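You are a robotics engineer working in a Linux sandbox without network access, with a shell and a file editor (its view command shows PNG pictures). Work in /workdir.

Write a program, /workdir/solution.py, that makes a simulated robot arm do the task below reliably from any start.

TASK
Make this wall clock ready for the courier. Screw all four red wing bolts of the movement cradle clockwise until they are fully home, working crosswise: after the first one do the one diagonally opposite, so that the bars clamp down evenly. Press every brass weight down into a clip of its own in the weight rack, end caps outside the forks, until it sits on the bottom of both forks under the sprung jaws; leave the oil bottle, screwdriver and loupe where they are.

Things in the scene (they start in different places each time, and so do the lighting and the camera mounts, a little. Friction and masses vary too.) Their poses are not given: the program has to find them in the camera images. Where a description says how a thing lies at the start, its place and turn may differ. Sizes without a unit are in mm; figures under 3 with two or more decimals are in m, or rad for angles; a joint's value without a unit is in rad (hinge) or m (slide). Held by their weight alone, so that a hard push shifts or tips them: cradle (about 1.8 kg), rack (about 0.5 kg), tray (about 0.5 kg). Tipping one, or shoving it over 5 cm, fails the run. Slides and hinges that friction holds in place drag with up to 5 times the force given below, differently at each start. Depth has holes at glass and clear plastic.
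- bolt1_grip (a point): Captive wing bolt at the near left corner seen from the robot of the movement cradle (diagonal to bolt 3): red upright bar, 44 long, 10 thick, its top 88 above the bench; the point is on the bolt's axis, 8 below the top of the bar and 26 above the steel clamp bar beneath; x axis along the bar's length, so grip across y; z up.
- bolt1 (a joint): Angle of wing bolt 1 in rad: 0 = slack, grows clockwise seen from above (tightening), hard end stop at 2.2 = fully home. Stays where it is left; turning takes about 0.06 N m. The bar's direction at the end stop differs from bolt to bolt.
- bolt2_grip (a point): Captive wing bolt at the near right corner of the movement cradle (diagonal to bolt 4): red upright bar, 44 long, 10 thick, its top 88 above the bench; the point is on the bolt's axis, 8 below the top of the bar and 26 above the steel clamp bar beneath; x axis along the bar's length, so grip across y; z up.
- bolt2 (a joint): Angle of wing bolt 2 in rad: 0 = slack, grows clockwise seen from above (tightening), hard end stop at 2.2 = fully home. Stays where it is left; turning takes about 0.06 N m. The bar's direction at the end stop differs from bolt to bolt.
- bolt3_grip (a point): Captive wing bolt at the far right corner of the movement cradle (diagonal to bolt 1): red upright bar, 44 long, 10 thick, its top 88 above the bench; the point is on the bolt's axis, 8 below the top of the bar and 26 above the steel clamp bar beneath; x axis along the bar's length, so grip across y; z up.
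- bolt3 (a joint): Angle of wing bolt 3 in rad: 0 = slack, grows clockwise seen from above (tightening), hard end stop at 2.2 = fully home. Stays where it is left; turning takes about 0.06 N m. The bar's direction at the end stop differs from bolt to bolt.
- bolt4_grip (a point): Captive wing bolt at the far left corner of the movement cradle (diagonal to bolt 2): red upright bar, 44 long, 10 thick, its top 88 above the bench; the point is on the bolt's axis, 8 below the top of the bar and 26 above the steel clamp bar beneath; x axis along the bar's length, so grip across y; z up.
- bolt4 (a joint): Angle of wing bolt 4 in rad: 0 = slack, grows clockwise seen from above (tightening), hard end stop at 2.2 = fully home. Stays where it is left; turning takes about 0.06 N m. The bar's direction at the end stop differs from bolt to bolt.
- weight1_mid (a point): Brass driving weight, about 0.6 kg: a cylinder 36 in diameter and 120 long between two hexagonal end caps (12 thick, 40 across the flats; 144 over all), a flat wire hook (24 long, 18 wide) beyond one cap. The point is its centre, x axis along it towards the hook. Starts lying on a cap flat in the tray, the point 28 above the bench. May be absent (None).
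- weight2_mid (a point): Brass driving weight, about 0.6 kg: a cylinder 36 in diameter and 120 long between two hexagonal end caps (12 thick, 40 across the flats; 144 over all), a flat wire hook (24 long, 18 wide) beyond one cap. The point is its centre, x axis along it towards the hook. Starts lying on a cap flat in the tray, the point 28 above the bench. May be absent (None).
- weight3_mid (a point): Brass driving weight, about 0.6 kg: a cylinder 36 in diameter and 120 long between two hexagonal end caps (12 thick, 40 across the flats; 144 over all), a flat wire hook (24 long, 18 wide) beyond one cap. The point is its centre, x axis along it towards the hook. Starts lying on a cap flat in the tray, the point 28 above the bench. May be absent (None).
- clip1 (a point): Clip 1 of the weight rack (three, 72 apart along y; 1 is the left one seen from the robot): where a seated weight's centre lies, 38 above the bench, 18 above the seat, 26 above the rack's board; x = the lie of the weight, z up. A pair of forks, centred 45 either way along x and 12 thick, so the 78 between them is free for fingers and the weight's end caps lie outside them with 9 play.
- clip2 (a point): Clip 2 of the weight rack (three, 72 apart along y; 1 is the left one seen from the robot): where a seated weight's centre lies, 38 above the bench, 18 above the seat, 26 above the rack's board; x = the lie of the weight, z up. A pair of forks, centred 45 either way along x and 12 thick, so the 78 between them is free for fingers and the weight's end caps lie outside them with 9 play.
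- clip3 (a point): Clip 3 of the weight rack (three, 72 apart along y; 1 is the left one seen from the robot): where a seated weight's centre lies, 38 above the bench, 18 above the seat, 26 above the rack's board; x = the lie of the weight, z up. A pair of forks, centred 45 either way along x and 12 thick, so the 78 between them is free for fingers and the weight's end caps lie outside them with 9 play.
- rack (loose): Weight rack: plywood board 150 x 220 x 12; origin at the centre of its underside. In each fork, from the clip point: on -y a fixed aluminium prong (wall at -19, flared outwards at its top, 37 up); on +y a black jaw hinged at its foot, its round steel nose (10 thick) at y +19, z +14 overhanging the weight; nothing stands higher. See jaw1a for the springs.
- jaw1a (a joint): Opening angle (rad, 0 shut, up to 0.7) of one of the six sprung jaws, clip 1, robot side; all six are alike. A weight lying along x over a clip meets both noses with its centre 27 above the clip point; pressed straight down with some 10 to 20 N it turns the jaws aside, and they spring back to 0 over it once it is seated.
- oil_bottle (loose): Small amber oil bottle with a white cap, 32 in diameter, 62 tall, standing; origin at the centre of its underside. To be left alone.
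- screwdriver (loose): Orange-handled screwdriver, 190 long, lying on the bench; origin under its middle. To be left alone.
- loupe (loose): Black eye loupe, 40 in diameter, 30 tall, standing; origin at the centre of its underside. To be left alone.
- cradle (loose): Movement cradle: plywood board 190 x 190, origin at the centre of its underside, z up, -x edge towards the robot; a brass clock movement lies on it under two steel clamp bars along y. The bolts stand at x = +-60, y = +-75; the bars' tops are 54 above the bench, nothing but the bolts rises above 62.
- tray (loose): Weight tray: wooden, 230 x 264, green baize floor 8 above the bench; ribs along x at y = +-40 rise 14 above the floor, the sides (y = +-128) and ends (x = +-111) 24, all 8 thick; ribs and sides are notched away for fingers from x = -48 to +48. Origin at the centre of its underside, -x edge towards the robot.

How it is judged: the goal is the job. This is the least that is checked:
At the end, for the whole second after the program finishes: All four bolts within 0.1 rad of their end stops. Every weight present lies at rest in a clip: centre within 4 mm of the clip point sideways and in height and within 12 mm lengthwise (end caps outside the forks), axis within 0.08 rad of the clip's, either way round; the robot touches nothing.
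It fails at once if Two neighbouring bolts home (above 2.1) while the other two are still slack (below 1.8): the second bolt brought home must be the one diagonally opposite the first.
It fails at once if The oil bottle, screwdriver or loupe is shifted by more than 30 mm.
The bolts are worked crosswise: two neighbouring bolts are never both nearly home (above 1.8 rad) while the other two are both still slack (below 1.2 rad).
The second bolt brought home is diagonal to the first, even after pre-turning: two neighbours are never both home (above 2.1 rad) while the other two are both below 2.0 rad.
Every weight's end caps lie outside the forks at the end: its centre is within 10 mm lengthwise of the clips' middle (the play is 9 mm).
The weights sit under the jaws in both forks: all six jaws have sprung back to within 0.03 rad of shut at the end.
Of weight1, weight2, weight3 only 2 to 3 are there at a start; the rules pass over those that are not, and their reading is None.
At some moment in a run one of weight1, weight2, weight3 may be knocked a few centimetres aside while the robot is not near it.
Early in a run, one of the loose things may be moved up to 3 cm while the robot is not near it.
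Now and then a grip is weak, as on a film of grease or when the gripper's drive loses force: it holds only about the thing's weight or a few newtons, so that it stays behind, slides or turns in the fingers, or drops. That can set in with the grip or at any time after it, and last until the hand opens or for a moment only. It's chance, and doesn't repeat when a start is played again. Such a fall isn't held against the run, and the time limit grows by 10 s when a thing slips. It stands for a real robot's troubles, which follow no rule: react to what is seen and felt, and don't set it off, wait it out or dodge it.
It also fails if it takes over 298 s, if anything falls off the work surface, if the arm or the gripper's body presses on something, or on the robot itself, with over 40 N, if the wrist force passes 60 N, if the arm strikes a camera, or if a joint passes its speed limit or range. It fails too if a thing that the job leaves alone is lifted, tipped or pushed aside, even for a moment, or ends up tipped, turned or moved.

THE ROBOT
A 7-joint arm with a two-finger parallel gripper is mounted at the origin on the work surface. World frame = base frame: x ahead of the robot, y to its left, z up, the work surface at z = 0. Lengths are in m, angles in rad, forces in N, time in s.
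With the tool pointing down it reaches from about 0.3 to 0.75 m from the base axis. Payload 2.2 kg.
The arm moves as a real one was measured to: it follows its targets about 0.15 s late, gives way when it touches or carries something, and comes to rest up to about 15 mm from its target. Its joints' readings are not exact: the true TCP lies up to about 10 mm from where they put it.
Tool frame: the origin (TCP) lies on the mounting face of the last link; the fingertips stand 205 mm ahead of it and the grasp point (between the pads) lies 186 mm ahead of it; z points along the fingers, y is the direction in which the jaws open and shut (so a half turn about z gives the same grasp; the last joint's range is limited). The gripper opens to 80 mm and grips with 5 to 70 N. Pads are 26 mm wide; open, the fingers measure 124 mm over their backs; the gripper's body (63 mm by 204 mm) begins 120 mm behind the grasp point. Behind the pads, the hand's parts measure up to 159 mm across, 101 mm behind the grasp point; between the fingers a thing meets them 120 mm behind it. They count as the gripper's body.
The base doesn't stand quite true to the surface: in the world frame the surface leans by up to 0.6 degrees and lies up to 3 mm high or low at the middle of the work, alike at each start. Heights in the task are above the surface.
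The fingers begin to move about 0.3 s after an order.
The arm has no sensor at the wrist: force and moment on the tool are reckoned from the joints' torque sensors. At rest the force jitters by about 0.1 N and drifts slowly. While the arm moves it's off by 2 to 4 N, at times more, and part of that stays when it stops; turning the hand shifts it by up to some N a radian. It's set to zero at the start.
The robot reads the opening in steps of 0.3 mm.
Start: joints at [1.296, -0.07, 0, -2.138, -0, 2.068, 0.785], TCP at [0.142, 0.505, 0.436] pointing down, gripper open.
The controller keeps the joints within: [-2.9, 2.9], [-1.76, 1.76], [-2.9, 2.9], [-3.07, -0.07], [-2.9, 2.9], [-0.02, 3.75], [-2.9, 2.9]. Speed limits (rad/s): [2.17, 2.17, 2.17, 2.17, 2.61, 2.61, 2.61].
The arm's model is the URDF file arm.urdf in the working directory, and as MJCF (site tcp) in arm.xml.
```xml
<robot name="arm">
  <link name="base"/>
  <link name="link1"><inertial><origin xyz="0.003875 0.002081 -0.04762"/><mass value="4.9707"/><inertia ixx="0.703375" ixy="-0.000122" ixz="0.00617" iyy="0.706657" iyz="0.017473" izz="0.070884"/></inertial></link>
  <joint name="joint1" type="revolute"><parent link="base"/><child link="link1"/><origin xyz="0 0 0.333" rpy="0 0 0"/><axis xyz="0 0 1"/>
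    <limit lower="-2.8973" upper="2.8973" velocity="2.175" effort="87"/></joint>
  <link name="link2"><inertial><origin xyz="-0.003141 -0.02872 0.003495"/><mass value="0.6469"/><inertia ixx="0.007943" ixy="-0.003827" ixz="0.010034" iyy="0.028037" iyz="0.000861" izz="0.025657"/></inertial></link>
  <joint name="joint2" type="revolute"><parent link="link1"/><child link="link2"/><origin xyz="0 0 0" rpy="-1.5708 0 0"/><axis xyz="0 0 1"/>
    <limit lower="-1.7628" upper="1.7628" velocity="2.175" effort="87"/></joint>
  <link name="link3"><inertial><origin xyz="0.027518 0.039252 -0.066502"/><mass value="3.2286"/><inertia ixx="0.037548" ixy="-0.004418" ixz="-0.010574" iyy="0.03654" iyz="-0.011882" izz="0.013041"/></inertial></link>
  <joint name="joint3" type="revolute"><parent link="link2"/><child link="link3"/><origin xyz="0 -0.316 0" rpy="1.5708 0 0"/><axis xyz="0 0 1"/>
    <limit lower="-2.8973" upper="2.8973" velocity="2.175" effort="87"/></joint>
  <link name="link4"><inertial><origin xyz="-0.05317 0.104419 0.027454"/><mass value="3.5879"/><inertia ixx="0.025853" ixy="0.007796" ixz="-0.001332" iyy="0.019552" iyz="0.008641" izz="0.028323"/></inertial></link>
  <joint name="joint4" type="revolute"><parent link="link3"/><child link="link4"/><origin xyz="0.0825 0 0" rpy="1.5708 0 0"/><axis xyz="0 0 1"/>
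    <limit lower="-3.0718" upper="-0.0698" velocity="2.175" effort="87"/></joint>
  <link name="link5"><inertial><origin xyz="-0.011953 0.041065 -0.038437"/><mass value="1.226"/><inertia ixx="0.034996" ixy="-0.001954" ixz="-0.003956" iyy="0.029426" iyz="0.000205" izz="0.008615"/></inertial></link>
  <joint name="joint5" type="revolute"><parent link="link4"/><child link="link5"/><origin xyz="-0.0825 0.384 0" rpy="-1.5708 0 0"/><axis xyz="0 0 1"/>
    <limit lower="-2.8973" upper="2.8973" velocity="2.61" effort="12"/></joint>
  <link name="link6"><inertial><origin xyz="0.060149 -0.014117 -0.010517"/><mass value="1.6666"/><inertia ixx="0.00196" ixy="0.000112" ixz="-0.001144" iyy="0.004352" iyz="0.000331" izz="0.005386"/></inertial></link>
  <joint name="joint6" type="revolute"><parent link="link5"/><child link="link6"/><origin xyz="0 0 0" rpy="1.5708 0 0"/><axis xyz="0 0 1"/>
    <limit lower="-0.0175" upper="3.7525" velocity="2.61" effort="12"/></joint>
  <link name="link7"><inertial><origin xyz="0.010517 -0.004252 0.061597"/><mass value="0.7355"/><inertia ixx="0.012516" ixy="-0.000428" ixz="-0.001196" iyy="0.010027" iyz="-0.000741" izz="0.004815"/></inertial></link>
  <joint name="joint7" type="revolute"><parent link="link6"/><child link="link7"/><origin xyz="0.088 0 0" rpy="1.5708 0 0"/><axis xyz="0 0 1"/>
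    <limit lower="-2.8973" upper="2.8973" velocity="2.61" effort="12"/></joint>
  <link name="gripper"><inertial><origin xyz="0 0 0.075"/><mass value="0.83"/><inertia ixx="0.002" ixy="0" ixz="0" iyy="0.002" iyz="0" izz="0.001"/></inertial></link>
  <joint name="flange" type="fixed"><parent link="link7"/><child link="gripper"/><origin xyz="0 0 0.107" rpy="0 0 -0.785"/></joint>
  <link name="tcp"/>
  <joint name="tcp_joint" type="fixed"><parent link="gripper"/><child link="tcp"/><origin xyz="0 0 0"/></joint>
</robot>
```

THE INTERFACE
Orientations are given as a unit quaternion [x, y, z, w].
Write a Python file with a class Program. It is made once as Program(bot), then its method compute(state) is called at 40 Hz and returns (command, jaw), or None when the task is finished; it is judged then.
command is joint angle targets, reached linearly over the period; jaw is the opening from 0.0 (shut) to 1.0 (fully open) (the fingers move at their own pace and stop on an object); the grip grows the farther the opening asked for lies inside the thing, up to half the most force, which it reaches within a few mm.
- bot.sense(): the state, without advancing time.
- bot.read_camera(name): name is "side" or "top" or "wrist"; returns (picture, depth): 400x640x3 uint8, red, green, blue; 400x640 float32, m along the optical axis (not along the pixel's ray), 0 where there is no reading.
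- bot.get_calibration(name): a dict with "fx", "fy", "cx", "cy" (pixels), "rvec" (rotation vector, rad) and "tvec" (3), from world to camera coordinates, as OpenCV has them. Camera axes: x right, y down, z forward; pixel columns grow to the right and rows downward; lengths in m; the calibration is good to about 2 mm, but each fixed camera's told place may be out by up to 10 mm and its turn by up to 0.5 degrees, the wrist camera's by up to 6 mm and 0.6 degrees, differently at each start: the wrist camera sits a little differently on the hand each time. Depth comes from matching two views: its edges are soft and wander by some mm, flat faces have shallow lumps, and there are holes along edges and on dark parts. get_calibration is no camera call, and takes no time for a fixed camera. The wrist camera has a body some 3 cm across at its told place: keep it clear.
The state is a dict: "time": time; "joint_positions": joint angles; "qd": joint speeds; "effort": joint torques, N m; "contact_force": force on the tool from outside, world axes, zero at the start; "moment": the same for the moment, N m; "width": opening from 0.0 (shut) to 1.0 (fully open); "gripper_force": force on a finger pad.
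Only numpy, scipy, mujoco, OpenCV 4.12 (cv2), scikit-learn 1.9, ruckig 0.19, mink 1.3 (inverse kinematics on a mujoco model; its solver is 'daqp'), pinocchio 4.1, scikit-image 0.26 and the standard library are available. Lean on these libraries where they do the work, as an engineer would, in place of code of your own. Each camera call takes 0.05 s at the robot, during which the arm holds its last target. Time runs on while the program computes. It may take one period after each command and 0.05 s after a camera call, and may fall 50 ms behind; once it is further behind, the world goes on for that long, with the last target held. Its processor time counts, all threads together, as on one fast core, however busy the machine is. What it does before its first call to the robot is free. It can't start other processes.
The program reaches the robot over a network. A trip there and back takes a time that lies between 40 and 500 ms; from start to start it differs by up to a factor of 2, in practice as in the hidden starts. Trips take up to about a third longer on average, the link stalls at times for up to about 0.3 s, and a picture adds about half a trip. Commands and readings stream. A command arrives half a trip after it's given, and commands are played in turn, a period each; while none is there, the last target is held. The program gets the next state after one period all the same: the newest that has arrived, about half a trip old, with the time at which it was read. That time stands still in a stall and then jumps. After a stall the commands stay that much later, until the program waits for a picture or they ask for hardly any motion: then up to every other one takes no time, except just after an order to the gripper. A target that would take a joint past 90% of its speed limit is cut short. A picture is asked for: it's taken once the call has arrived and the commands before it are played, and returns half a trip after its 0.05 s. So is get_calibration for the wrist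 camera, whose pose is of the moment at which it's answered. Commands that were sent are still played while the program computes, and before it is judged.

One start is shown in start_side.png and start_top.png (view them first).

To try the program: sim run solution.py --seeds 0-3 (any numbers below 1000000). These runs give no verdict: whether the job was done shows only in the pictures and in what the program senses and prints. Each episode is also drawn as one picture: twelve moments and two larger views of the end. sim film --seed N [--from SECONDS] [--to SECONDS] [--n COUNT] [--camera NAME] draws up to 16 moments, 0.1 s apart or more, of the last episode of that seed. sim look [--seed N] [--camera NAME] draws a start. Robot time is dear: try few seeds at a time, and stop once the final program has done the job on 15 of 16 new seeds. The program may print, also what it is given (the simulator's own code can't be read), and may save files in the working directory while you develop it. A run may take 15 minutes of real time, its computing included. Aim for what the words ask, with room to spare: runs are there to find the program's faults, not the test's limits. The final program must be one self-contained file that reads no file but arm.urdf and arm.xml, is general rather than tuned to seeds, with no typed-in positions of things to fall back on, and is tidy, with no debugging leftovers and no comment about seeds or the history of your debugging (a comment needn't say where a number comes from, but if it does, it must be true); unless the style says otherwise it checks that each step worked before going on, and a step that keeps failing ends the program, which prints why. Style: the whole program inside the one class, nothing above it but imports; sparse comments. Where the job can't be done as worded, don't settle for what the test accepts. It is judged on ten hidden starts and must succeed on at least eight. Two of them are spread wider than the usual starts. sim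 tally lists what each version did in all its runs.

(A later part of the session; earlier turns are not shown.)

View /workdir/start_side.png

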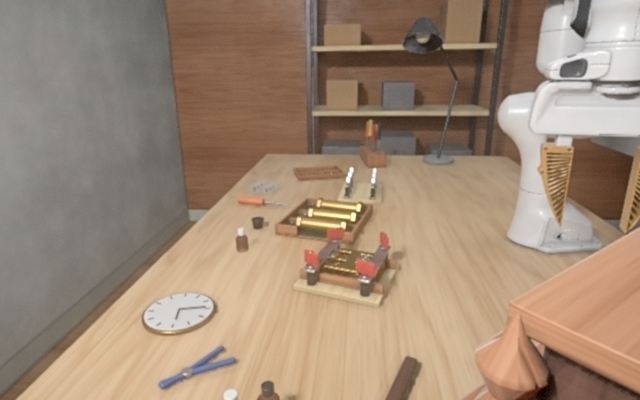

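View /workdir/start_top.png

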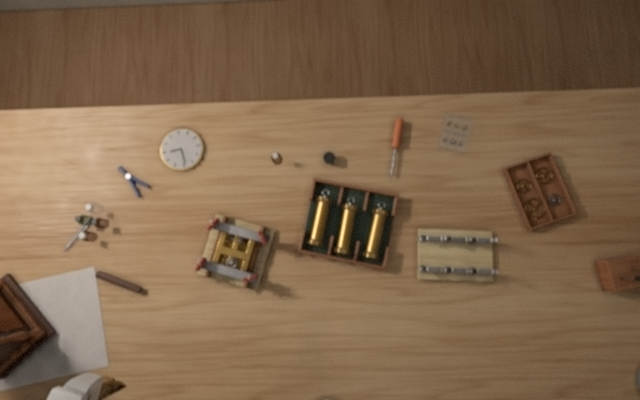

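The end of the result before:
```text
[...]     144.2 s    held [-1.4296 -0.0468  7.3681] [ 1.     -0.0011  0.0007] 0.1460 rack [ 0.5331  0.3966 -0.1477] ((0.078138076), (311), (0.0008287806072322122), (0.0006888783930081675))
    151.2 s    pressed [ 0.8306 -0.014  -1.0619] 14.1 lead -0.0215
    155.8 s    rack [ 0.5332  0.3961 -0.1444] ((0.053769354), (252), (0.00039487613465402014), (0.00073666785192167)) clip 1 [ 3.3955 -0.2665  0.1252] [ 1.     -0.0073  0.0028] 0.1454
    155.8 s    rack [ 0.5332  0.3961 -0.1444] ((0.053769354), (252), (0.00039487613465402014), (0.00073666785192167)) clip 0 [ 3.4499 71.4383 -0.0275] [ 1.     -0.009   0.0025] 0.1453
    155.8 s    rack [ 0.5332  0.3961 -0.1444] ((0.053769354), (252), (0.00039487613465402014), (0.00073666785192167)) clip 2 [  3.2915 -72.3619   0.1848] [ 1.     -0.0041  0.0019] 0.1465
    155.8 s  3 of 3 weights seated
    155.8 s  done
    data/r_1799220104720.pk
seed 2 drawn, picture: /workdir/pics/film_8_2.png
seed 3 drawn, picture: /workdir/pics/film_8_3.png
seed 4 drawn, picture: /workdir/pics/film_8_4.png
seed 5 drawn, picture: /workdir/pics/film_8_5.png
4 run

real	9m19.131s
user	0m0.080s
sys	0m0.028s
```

```bash
cd /workdir; python dev/stop.py data/r_1799219978036.pk data/r_1799220138746.pk data/r_1799220104720.pk data/r_1799220169187.pk; python dev/plot.py data/r_1799219978036.pk 22 31 pics/b.png;  python dev/plot.py data/r_1799220169187.pk 106 130 pics/c.png
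```

View /workdir/pics/a.png

View /workdir/pics/b.png

View /workdir/pics/c.png

View /workdir/pics/film_8_4.png

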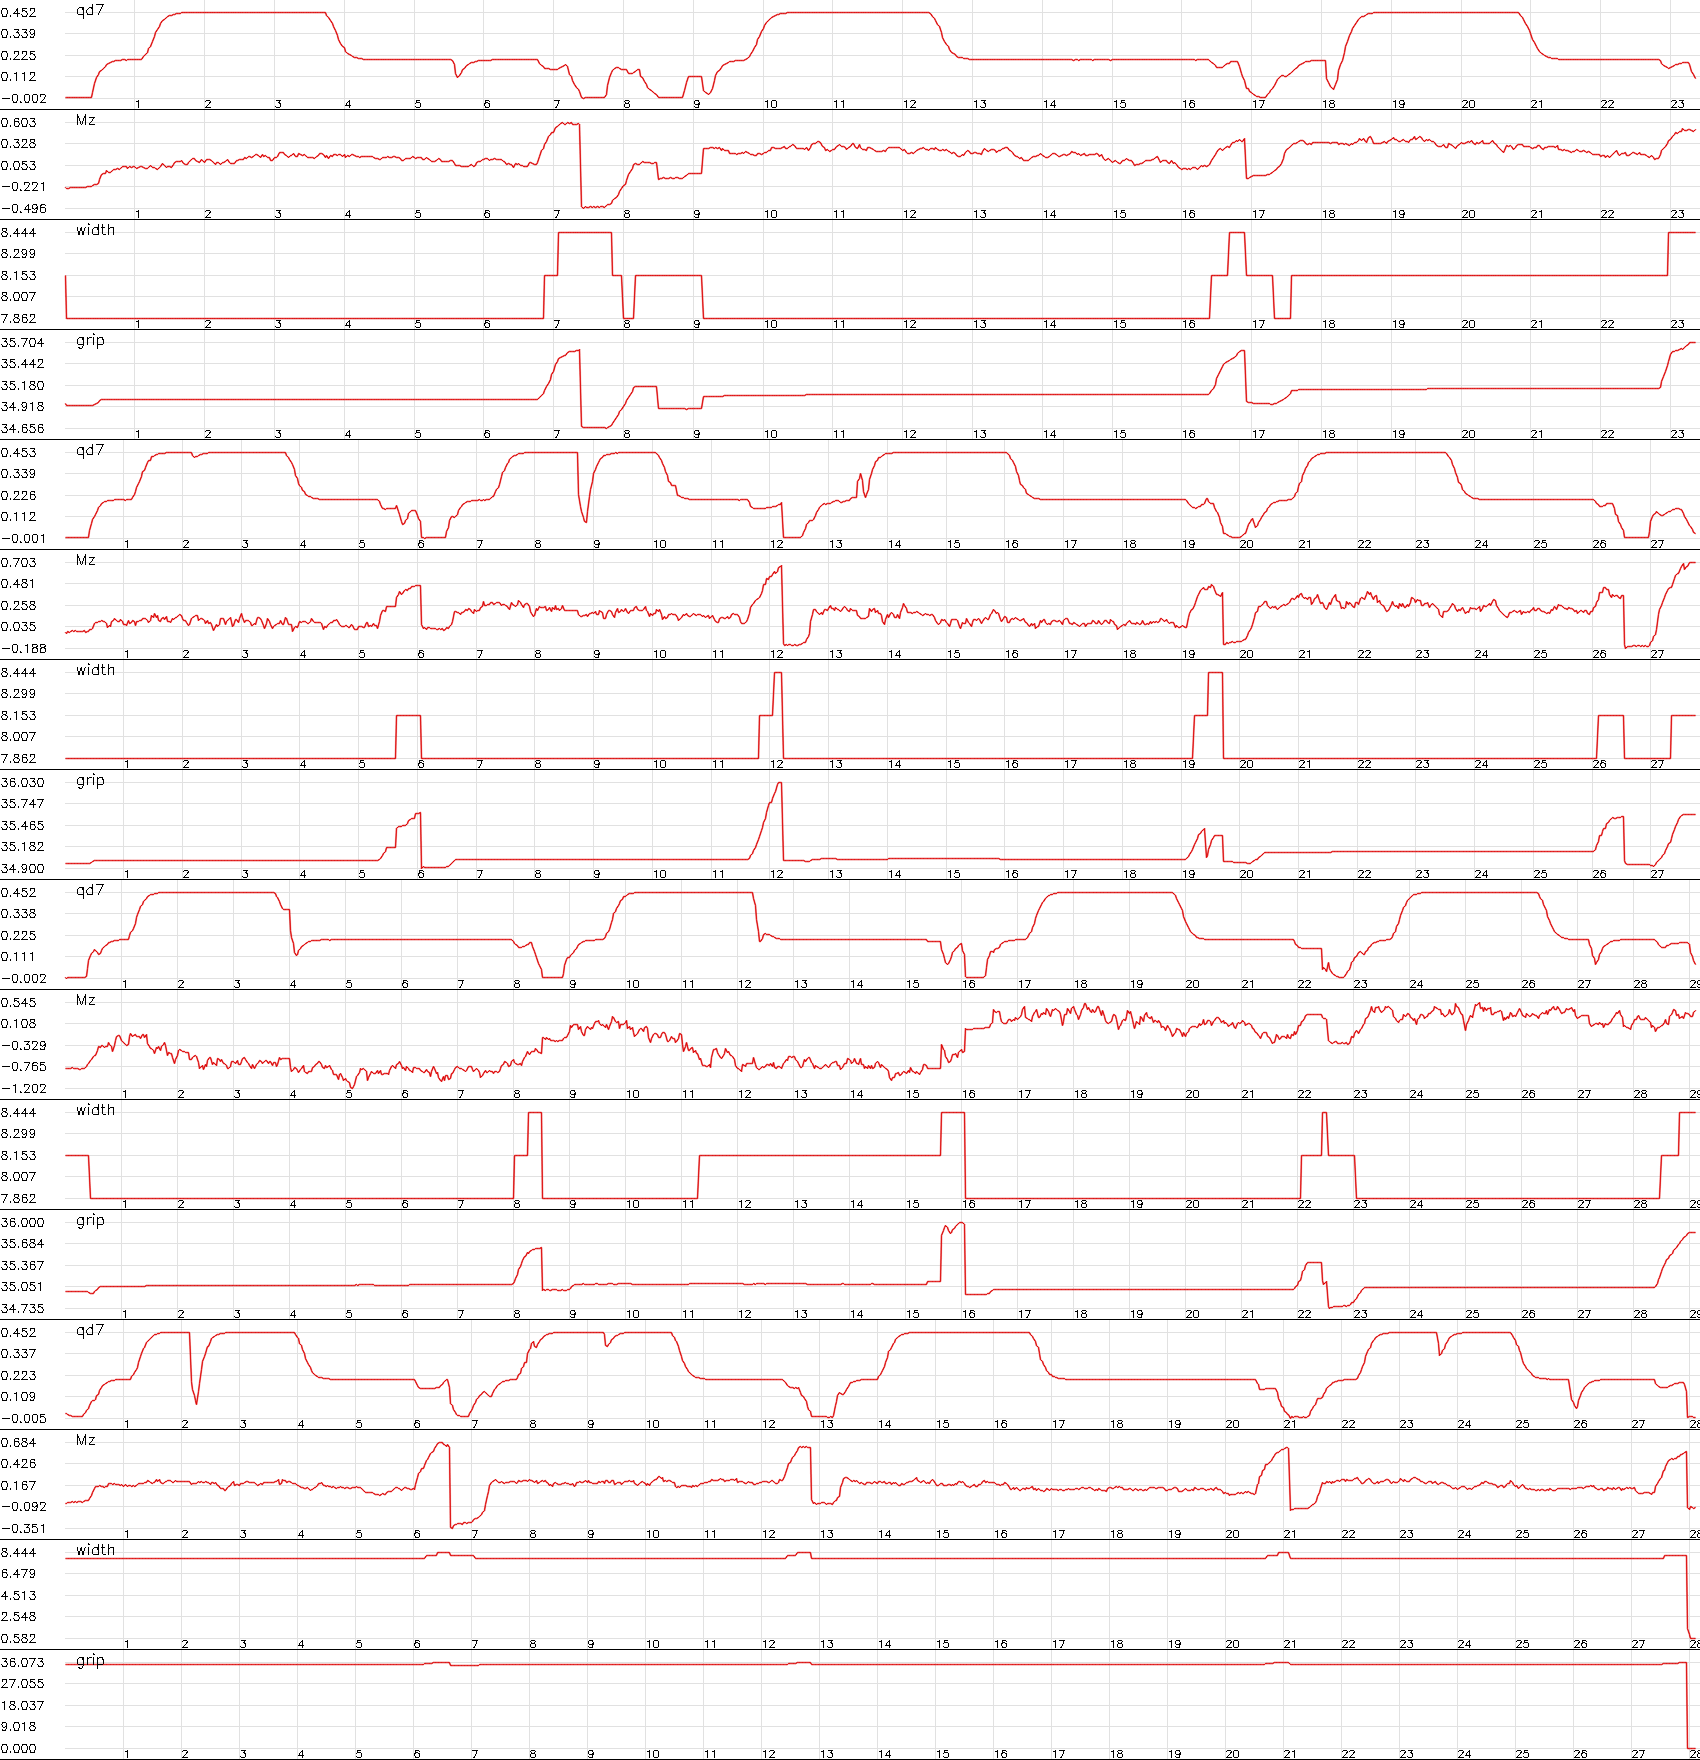

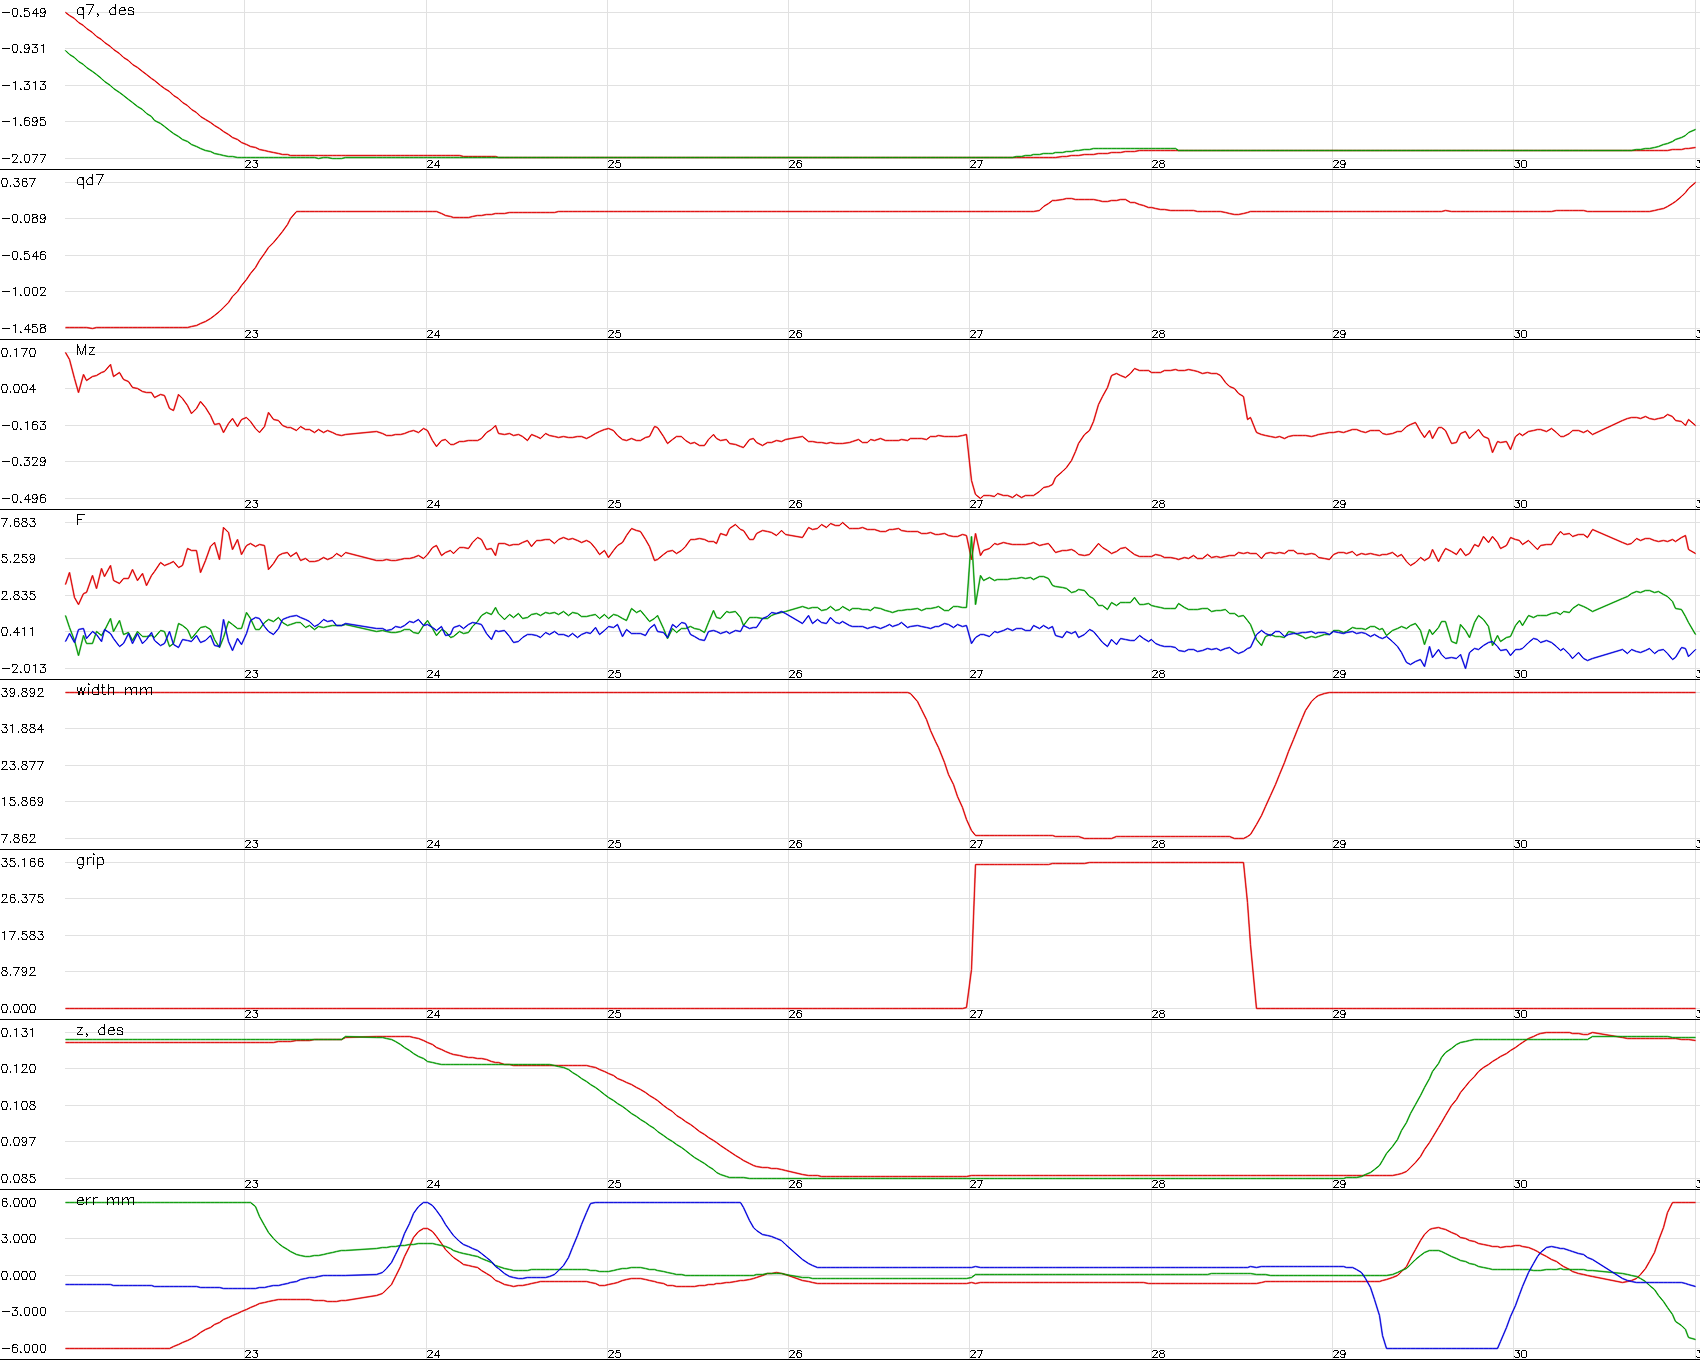

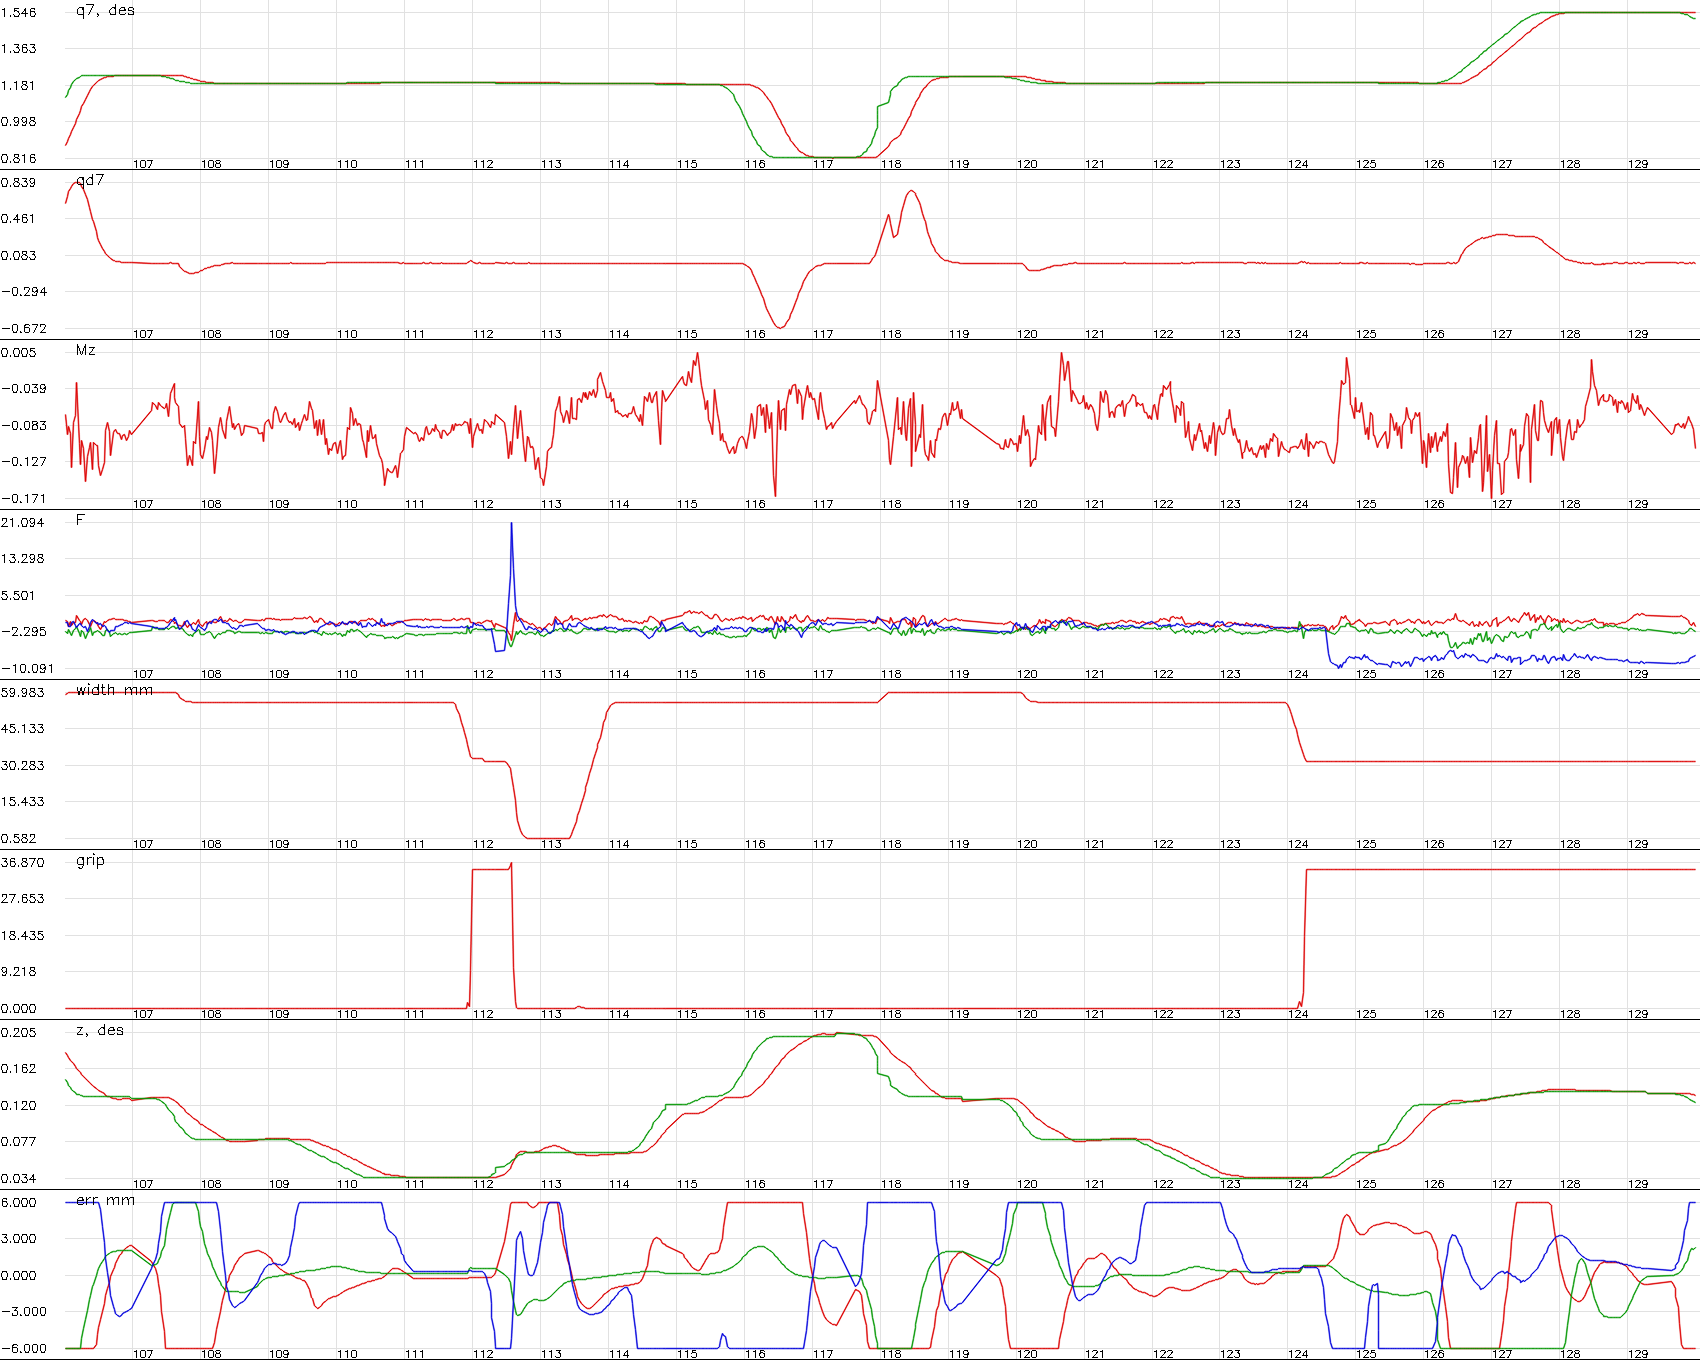

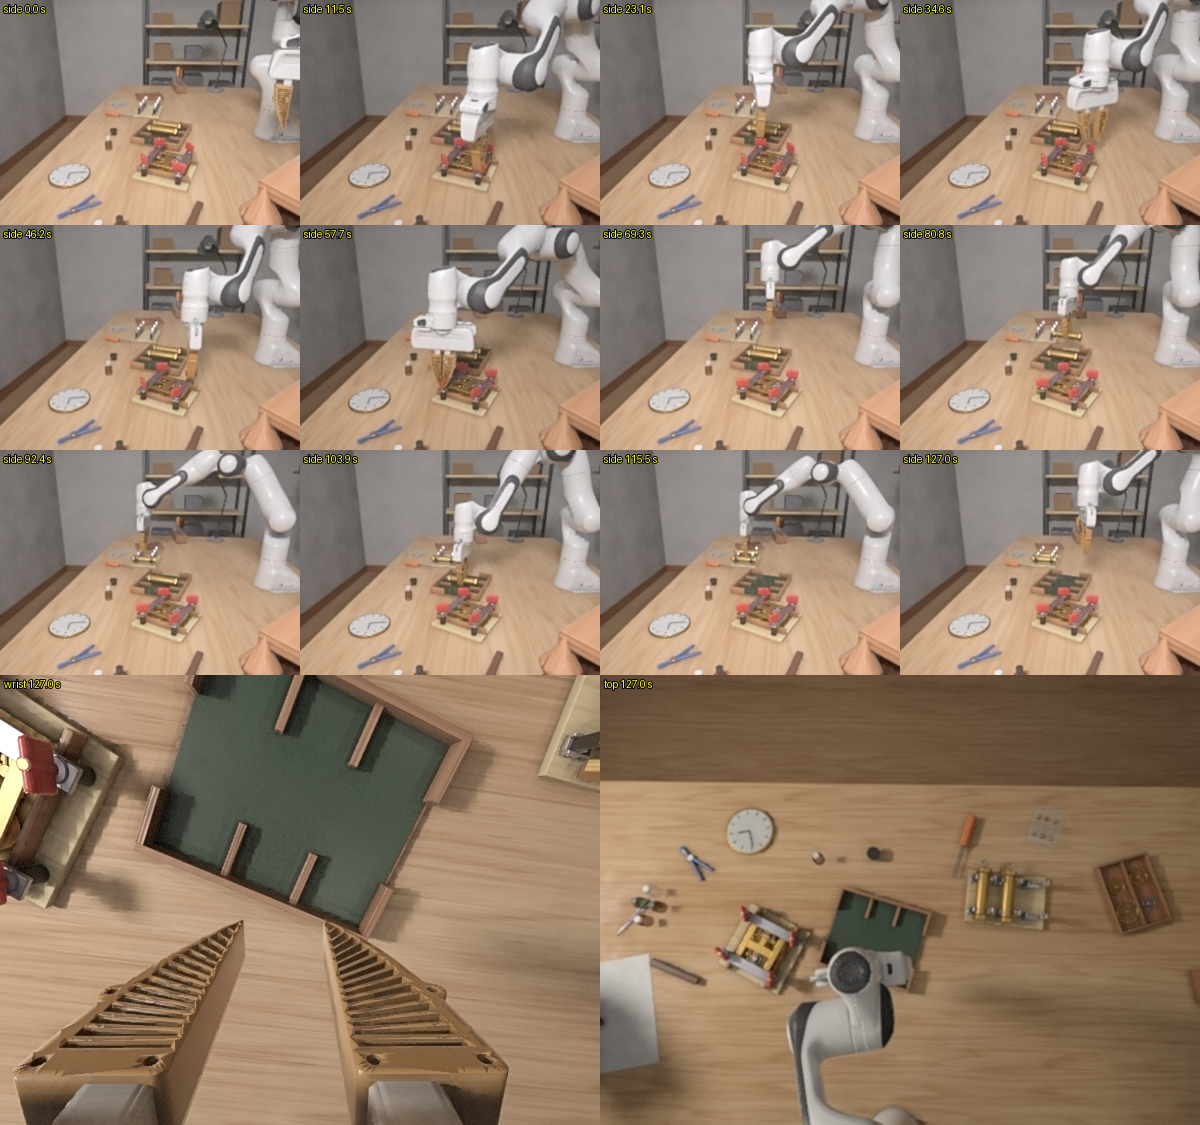

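```bash
cd /workdir; python - <<'E'
s=open('solution.py').read()
def R(a,b):
    global s
    assert s.count(a)==1,(a,s.count(a)); s=s.replace(a,b)
a=s.index("    def tighten(self");b=s.index("    # ---------------------------------------------------------------- the job")
s=s[:a]+'''    def tighten(self, number, bolt):
        hover = self.BOLT_TOP + 0.041
        turned = 0.0
        for attempt in range(6):
            self.gap = 0.04
            # Of the two grasps, the one that leaves the wrist room to turn.
            middle = -1.15 if attempt == 0 else -0.8
            yaw = self.wrist_angle(bolt, middle + self.wrap(self.wrist_angle(bolt, bolt[2]) - middle))
            yield from self.move(np.r_[bolt[:2], hover], yaw)
            yield from self.settle(0.004)
            seen = self.find_bolt(self.look(), bolt, 0.045)
            if seen is None:
                continue
            yaw += self.wrap(seen[2] - yaw)
            moved, bolt = np.linalg.norm(seen[:2] - bolt[:2]), seen
            if moved > 0.012 or abs(self.wrist_angle(bolt, yaw)) > self.WRIST_RANGE:
                continue
            yield from self.move(np.r_[bolt[:2], hover - 0.008], yaw)
            yield from self.settle(0.003)
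            home = False
            if (yield from self.lower(np.r_[bolt[:2], self.BOLT_TOP - 0.003])):
                self.servo = False
                yield from self.set_gap(0.0)
                if self.firm_on_bolt():
                    home = yield from self.turn_home(turned)
                yield from self.set_gap(0.04)
                self.servo = True
            yield from self.rise(hover)
            yield from self.settle(0.004)
            seen = self.find_bolt(self.look(), bolt, 0.045)
            if seen is None:
                continue
            lag, bolt = self.wrap(seen[2] - self.pose[3]), seen
            turned += yaw - self.pose[3] - lag
            if home and abs(lag) < 0.2:
                self.report(f"bolt {number} is home after {turned:.2f} rad")
                return
            self.report(f"bolt {number} isn't home yet; gripping it again")
        raise self.Failed(f"bolt {number} won't go home")

    def firm_on_bolt(self):
        return 0.005 < self.width() < 0.013 and self.state["gripper_force"] > 0.8 * self.GRIP

    def turn_home(self, turned):
        """Turns the gripped bolt to its stop. A stop that is faint or comes early must be felt twice."""
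        origin = self.state["joint_positions"][6] - turned
        last = self.state["joint_positions"][6] if turned > 1.0 else None
        for _ in range(4):
            if last is not None:
                if last - 0.3 < -self.WRIST_RANGE:
                    return False
                yield from self.move(self.planned_point(), self.pose[3] + self.q[6] - last + 0.3)
                yield from self.wait(0.4)
            stop, clear = yield from self.feel_for_stop(origin)
            if stop is None:
                return self.firm_on_bolt() and self.state["joint_positions"][6] - origin > self.BOLT_TRAVEL + 0.1
            if (clear and stop - origin > 1.4) or (last is not None and abs(stop - last) < 0.1):
                return True
            last = stop
        return False

    def feel_for_stop(self, origin):
        """Turns clockwise until the bolt resists. Returns the wrist angle there, and whether the feel was clear.

        The cradle spins on the bench at little more torque than a stiff bolt takes, so the stop has to be
        felt early: the bar prises the pads apart there, and the torque steps up. Both readings are compared
        with those of a moment ago, once the turn is under way.
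        """
        start = self.state["joint_positions"][6]
        history, running = [], None
        speed, stop = 0.0, None
        while stop is None and self.firm_on_bolt() and self.q[6] < min(self.WRIST_RANGE, origin + self.BOLT_TRAVEL + 0.2):
            speed += np.clip((0.55 if start + 0.1 < self.q[6] < origin + 1.35 else 0.2) - speed, -0.04, 0.04)
            self.pose[3] -= speed * self.DT
            yield
            angle, pad = self.state["joint_positions"][6], self.state["gripper_force"]
            history.append((angle, pad, self.state["moment"][2]))
            earlier = [entry for entry in history if max(start + 0.1, angle - 0.2) < entry[0] < angle - 0.04]
            if len(earlier) > 3:
                running = np.median(earlier, axis=0)
                if pad - running[1] > 0.15 or self.felt("moment")[2] - running[2] > 0.3:
                    stop = angle
            elif pad > self.GRIP + 0.5:
                stop = angle
        yield from self.wait(0.5)
        clear = (running is not None and self.state["gripper_force"] - running[1] > 0.2
                 and self.felt("moment")[2] - running[2] > 0.15)
        if running is not None: self.report(f"   stop {stop and stop - origin} pad {self.state['gripper_force'] - running[1]:.2f} step {self.felt('moment')[2] - running[2]:.2f}") #DBG
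        self.pose[3] += self.q[6] - self.state["joint_positions"][6]
        return (stop if self.firm_on_bolt() else None), clear

    # ---------------------------------------------------------------- weights

    def in_rack_frame(self, weight):
        """The nearest clip, the weight's offset from it, and its axis."""
        rack = self.places["rack"]
        rot = self.turn_z(rack[2])
        offset = (weight.centre - np.r_[rack[:2], self.CLIP_Z]) @ rot
        clip = int(np.argmin(np.abs(offset[1] - np.array(self.CLIPS))))
        return clip, offset - [0, self.CLIPS[clip], 0], weight.axis @ rot

    def seated(self, weight):
        _, offset, axis = self.in_rack_frame(weight)
        return (np.abs(offset) < (0.011 if weight.whole else 0.04, 0.004, 0.003)).all() and np.linalg.norm(axis[1:]) < 0.05

    def in_forks(self, weight):
        _, offset, axis = self.in_rack_frame(weight)
        return (np.abs(offset) < (0.012, 0.008, 0.033)).all() and abs(axis[1]) < 0.15

    def on_rack(self, weight, margin):
        rack = self.places["rack"]
        return (np.abs((weight.centre[:2] - rack[:2]) @ self.turn_z(rack[2])[:2, :2]) < np.add((0.075, 0.11), margin)).all()

    def survey_rack(self):
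        """The free clips, and any weights on the rack that aren't seated."""
        for attempt in range(3):
            rack = self.places["rack"]
            view = yield from self.look_at(rack, rack[2], 0.17 + 0.03 * attempt, 0.075)
            if self.find_rack(view) is not None:
                weights = [weight for weight in self.find_weights(view) if self.on_rack(weight, 0.02)]
                for w in weights: self.report(f"  rack {self.places['rack']} {self.cost[0]:.3f} {self.cost[1]} {self.in_rack_frame(w)[0]} {self.in_rack_frame(w)[1] * 1000} {self.in_rack_frame(w)[2]} {w.length:.4f}") #DBG
                taken = [self.in_rack_frame(weight)[0] for weight in weights if self.seated(weight)]
                return [clip for clip in range(3) if clip not in taken], [weight for weight in weights if not self.seated(weight)]
        raise self.Failed("can't make out the rack")

    def survey(self, spot, height):
        """The weights that lie around a spot, away from the rack, the handiest first."""
        view = yield from self.look_at(spot, np.arctan2(spot[1], spot[0]), height, 0.09)
        weights = [weight for weight in self.find_weights(view)
                   if not self.on_rack(weight, 0.0) and 0.28 < np.linalg.norm(weight.centre[:2]) < 0.82]
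        return sorted(weights, key=lambda weight: (not weight.whole, self.plan_grasp(view, weight).clutter > 10,
                                                   np.linalg.norm(weight.centre[:2] - self.places["rack"][:2])))

    def plan_grasp(self, view, weight):
        """The grasp near the weight's middle whose fingers have the least in their way."""
        axes = weight.axes * (1 if weight.axis[:2] @ weight.centre[:2] > 0 else (-1, -1, 1))
        points = view.cloud[view.valid]
        points = points[np.linalg.norm(points - weight.centre, axis=1) < 0.12]
        local = (points - weight.centre) @ axes
        local = local[(np.abs(local[:, 0]) < 0.04) & (np.abs(local[:, 1]) > self.RADIUS + 0.006) & (local[:, 2] > -0.02)]
        options = []
        for along, reach, gap in product((0, 0.007, -0.007, 0.014, -0.014), (0.013, 0.009, 0.006), (0.056, 0.05, 0.045)):
            height, out = local[:, 2] + reach, np.abs(local[:, 1]) - gap / 2
            clutter = np.sum((np.abs(local[:, 0] - along) < 0.016) & (height > -0.003)
                             & (out < 0.009 + 0.4 * np.maximum(height, 0)))
            cost = clutter + 1500 * abs(along) + 2500 * (0.013 - reach) + 1000 * (0.056 - gap)
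            options.append((cost, clutter, along, reach, gap))
        _, clutter, along, reach, gap = min(options)
        up = axes[:, 2]
        return SimpleNamespace(point=weight.centre + axes @ [along, 0, self.TIPS - self.GRASP - reach], up=up, gap=gap,
                               yaw=np.arctan2(axes[1, 0], axes[0, 0]), tilt=np.array([-up[1], up[0]]), clutter=clutter)

    def holding(self):
        return 0.018 < self.width() < 0.042

    def pick(self, weight):
        """Lifts a weight. Returns how it was grasped, or None if it isn't in the hand."""
        self.gap = 0.06
        for attempt in range(3):
            bearing = np.arctan2(weight.centre[1], weight.centre[0])
            yaw = bearing + self.wrap(np.arctan2(weight.axis[1], weight.axis[0]) - bearing)
            view = yield from self.look_at(weight.centre, yaw, weight.centre[2] + 0.105 + 0.03 * attempt, 0.05)
            seen = min(self.find_weights(view), key=lambda other: np.linalg.norm(other.centre - weight.centre), default=None)
            if seen is None or np.linalg.norm(seen.centre - weight.centre) > 0.07 or self.in_forks(seen):
                return None
            weight = seen
            if weight.whole:
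                break
        if abs(weight.length - 2 * self.HALF_LENGTH) > 0.04:
            return None
        grasp = self.plan_grasp(view, weight)
        self.report(f"  weight {weight.centre} {weight.axis} {weight.length:.4f} grasp {grasp.point - weight.centre} {grasp.gap} {grasp.clutter}") #DBG
        self.gap = grasp.gap
        yield from self.move(grasp.point + (0.075 if self.on_rack(weight, 0.08) else 0.045) * grasp.up, grasp.yaw, grasp.tilt)
        yield from self.settle(0.002)
        if (yield from self.lower(grasp.point, tilt=grasp.tilt, limit=12.0)):
            self.servo = False
            yield from self.set_gap(0.0)
            self.servo = True
            if self.holding():
                self.lift = self.WEIGHT
                yield from self.move(grasp.point + 0.02 * grasp.up, tilt=grasp.tilt, speed=0.05)
                yield from self.wait(0.3)
        if not self.holding():
            self.lift = 0.0
            yield from self.set_gap(grasp.gap)
        yield from self.rise(self.CARRY_Z + max(0.0, weight.centre[2] - 0.07))
        return grasp if self.lift else None

    def release(self):
        self.servo, self.lift = False, 0.0
        yield from self.set_gap(0.05)
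        self.servo = True
        yield from self.rise(0.13)

    def place(self, clip):
        """Carries the held weight to a clip and presses it in. Returns False if it has to be put back."""
        for attempt in range(3):
            rack = self.places["rack"]
            height = max(self.CARRY_Z, self.planned_point()[2]) + 0.015 * attempt
            spot = np.r_[rack[:2], 0] + self.turn_z(rack[2]) @ [-0.06, self.CLIPS[clip] * 0.6, height]
            if (yield from self.move(spot, rack[2], speed=0.25, stop=lambda: not self.holding())):
                yield from self.settle(0.003)
            if not self.holding():
                self.report("the weight has slipped out")
                return True
            view = self.look()
            rack = self.find_rack(view)
            held = [weight for weight in self.find_weights(view) if self.axis_distance(view.hand, weight) < 0.04]
            if rack is not None and held:
                break
        else:
            return False

        # The end beneath the camera tells where the weight lies lengthwise.
        weight = held[0]
        axis = weight.axis @ view.tool
        axis *= np.sign(axis[0])
        centre = (weight.centre - view.hand) @ view.tool + axis * (weight.length / 2 - self.HALF_LENGTH - 0.001)
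        self.report(f"  held {centre * 1000} {axis} {weight.length:.4f} rack {rack} {self.cost[0]:.3f} {self.cost[1]}") #DBG
        if abs(axis[2]) > 0.3 or abs(centre[0]) > 0.021:
            return False
        rot = self.turn_z(rack[2])
        yaw, tilt = rack[2] + axis[1], -axis[2] * rot[:2, 1]
        seat = np.r_[rack[:2], self.CLIP_Z] + rot @ [0, self.CLIPS[clip] - 0.0005, 0]
        seat -= self.tool_rotation(np.r_[0, 0, 0, yaw, tilt]) @ centre
        yield from self.move(seat + [0, 0, 0.068], yaw, tilt)
        yield from self.settle(0.002)
        if self.holding() and (yield from self.lower(seat + [0, 0, 0.036], tilt=tilt)):
            yield from self.press(seat, tilt, abort=lambda: not self.holding())
        elif self.holding():
            yield from self.rise(self.CARRY_Z)
            return False
        return True

    def press(self, seat, tilt=(0, 0), abort=lambda: False):
        """Pushes a weight past the jaws until it is felt on the bottom of the forks."""
        self.servo = False
        rest = self.felt("contact_force")[2]

        def done():
            force = self.felt("contact_force")[2] - rest
            return force > 34 or abort() or (force > 14 and self.grasp_point()[2] < seat[2] + 0.003)

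        yield from self.move(seat - [0, 0, 0.04], tilt=tilt, speed=0.022, stop=done)
        self.report(f"  pressed {(self.grasp_point() - seat) * 1000} {self.felt('contact_force')[2] - rest:.1f} lead {self.planned_point()[2] - seat[2]:.4f}") #DBG
        yield from self.move(np.r_[seat[:2], self.grasp_point()[2] - 0.006], tilt=tilt, speed=0.08)

    def push_down(self, weight):
        """Seats a weight that lies in its forks, with the fingertips astride its crest: a pull could lift the rack."""
        self.gap = 0.014
        crest = np.sqrt(self.RADIUS ** 2 - (self.gap / 2) ** 2) + self.TIPS - self.GRASP
        yield from self.move(weight.centre + [0, 0, crest + 0.035], self.places["rack"][2])
        yield from self.settle(0.002)
        if (yield from self.lower(weight.centre + [0, 0, crest + 0.008])):
            yield from self.press(np.r_[weight.centre[:2], self.CLIP_Z + crest])
        self.servo = True
        yield from self.rise(0.13)
        self.gap = 0.05

    def put_back(self, grasp):
        yield from self.move(np.r_[grasp.point[:2], self.planned_point()[2]], grasp.yaw, speed=0.25)
        yield from self.settle(0.003)
        yield from self.lower(grasp.point, tilt=grasp.tilt, limit=7.0)

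    def rack_weights(self):
        free, strays = yield from self.survey_rack()
        total, setbacks = 2, 0
        while free:
            loose = strays or (yield from self.survey(self.places["tray"], 0.2))
            for share in (0.5, 1.0, 0.0):
                if not loose and 3 - len(free) < total:
                    loose = yield from self.survey(share * self.places["rack"] + (1 - share) * self.places["tray"], 0.3)
            total = min(3, max(total, 3 - len(free) + sum(weight.whole for weight in loose)))
            if not loose:
                if 3 - len(free) < total:
                    raise self.Failed("a weight is missing")
                return
            before, weight = len(free), loose[setbacks % len(loose) if setbacks > 1 else 0]
            grasp = None
            if self.in_forks(weight):
                yield from self.push_down(weight)
            else:
                grasp = yield from self.pick(weight)
            if grasp:
                if not (yield from self.place(free[0])):
                    yield from self.put_back(grasp)
                yield from self.release()
            if grasp or strays:
                free, strays = yield from self.survey_rack()
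            if len(free) < before:
                self.report(f"{3 - len(free)} of {total} weights seated")
            else:
                setbacks += 1
                if setbacks > 6:
                    raise self.Failed("a weight can't be brought into its clip")
                self.report("that weight isn't seated; trying again")

'''+s[b:]
R("WRIST_RANGE = 2.78","WRIST_RANGE = 2.82")
R("from types import","from itertools import product\nfrom types import")
R("        self.cost = best[0]\n","        self.cost = best[0] #DBG\n")
R("outside(pose, keep).std())\n","outside(pose, keep).std()) #DBG\n")
open('solution.py','w').write(s)
E
cat > dev/loc.txt <<'E'
def _run(s):
    s.calibrate_wrist(); v=s.look_top(); o=[]
    for n in s.SHAPES: p=s.match(v,n); o.append(f"{n} {p} {s.cost:.3f}")
    print(s.mount[1], *o)
    yield
Program.run=_run
E
time dev/r.sh 10-29 dev/loc.txt | grep -E 'cradle|rror'
```

```text
    [ 0.0821  0.014  -0.1663] cradle [0.53 0.34 0.1 ] 0.047 rack [ 0.442 -0.352  0.1  ] 0.035 tray [ 0.486 -0.056  0.1  ] 0.056
    [ 0.0826  0.0096 -0.1663] cradle [0.442 0.24  0.2  ] 0.042 rack [ 0.382 -0.408 -0.1  ] 0.031 tray [ 0.666 -0.012  0.2  ] 0.042
    [ 0.0763  0.0098 -0.1664] cradle [ 0.494 -0.352  0.1  ] 0.039 rack [ 0.446  0.416 -0.1  ] 0.024 tray [ 0.67  -0.056 -0.4  ] 0.037
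    [ 0.0797  0.0078 -0.1657] cradle [ 0.446 -0.28   0.   ] 0.036 rack [ 0.462  0.332 -0.2  ] 0.025 tray [ 0.698  0.096 -0.1  ] 0.037
    [ 0.0814  0.0081 -0.1661] cradle [ 0.458 -0.396  0.1  ] 0.048 rack [0.486 0.3   0.1  ] 0.021 tray [ 0.634 -0.004 -0.3  ] 0.069
    [ 0.0768  0.0151 -0.1669] cradle [0.494 0.244 0.2  ] 0.044 rack [ 0.586 -0.348 -0.1  ] 0.038 tray [ 0.542 -0.04  -0.1  ] 0.066
    [ 0.0817  0.0118 -0.1663] cradle [ 0.482 -0.36   0.   ] 0.047 rack [0.506 0.32  0.1  ] 0.024 tray [0.626 0.04  0.1  ] 0.057
    [ 0.0751  0.0116 -0.1661] cradle [0.406 0.32  0.1  ] 0.044 rack [ 0.574 -0.332  0.1  ] 0.036 tray [ 0.514  0.056 -0.1  ] 0.058
    [ 0.0817  0.0092 -0.1662] cradle [ 0.434 -0.352 -0.7  ] 0.051 rack [0.534 0.292 0.   ] 0.025 tray [ 0.486 -0.032 -0.1  ] 0.052
    [ 0.0803  0.0123 -0.1659] cradle [ 0.522 -0.368 -0.6  ] 0.043 rack [0.41  0.348 0.   ] 0.027 tray [ 0.638  0.008 -0.1  ] 0.042
    [ 0.078   0.0097 -0.1667] cradle [ 0.426 -0.384 -0.4  ] 0.037 rack [0.462 0.312 0.1  ] 0.022 tray [ 0.494 -0.116 -0.5  ] 0.055
    [ 0.0767  0.011  -0.166 ] cradle [ 0.438  0.336 -0.1  ] 0.040 rack [ 0.434 -0.32  -0.1  ] 0.026 tray [0.602 0.092 0.5  ] 0.041
    [ 0.081   0.0101 -0.166 ] cradle [ 0.534 -0.3    0.   ] 0.046 rack [0.554 0.344 0.1  ] 0.024 tray [ 0.654 -0.008  0.3  ] 0.070
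    [ 0.0789  0.0102 -0.1666] cradle [ 0.45   0.324 -0.2  ] 0.052 rack [ 0.458 -0.328 -0.1  ] 0.031 tray [ 0.534 -0.048 -0.3  ] 0.053
    [ 0.074   0.0144 -0.166 ] cradle [ 0.49  -0.352 -0.4  ] 0.041 rack [ 0.438  0.396 -0.1  ] 0.023 tray [ 0.522 -0.08  -0.4  ] 0.044
    [ 0.0815  0.0135 -0.1658] cradle [0.43  0.368 0.3  ] 0.054 rack [ 0.59  -0.328  0.1  ] 0.035 tray [ 0.626 -0.004 -0.3  ] 0.031
    [ 0.0829  0.0103 -0.1666] cradle [0.45  0.304 0.4  ] 0.047 rack [ 0.398 -0.368 -0.1  ] 0.028 tray [0.574 0.048 0.2  ] 0.057
    [ 0.0781  0.0076 -0.166 ] cradle [ 0.434 -0.368 -0.3  ] 0.045 rack [ 0.47   0.308 -0.1  ] 0.028 tray [ 0.522 -0.052 -0.4  ] 0.058
    [ 0.077   0.0134 -0.1655] cradle [ 0.442  0.38  -0.1  ] 0.047 rack [ 0.446 -0.372  0.1  ] 0.031 tray [0.606 0.12  0.4  ] 0.056
    [ 0.0821  0.0101 -0.1661] cradle [ 0.482  0.252 -0.1  ] 0.034 rack [ 0.49  -0.384  0.   ] 0.025 tray [ 0.45  -0.104 -0.1  ] 0.035

real	1m28.196s
user	0m0.041s
sys	0m0.026s
```

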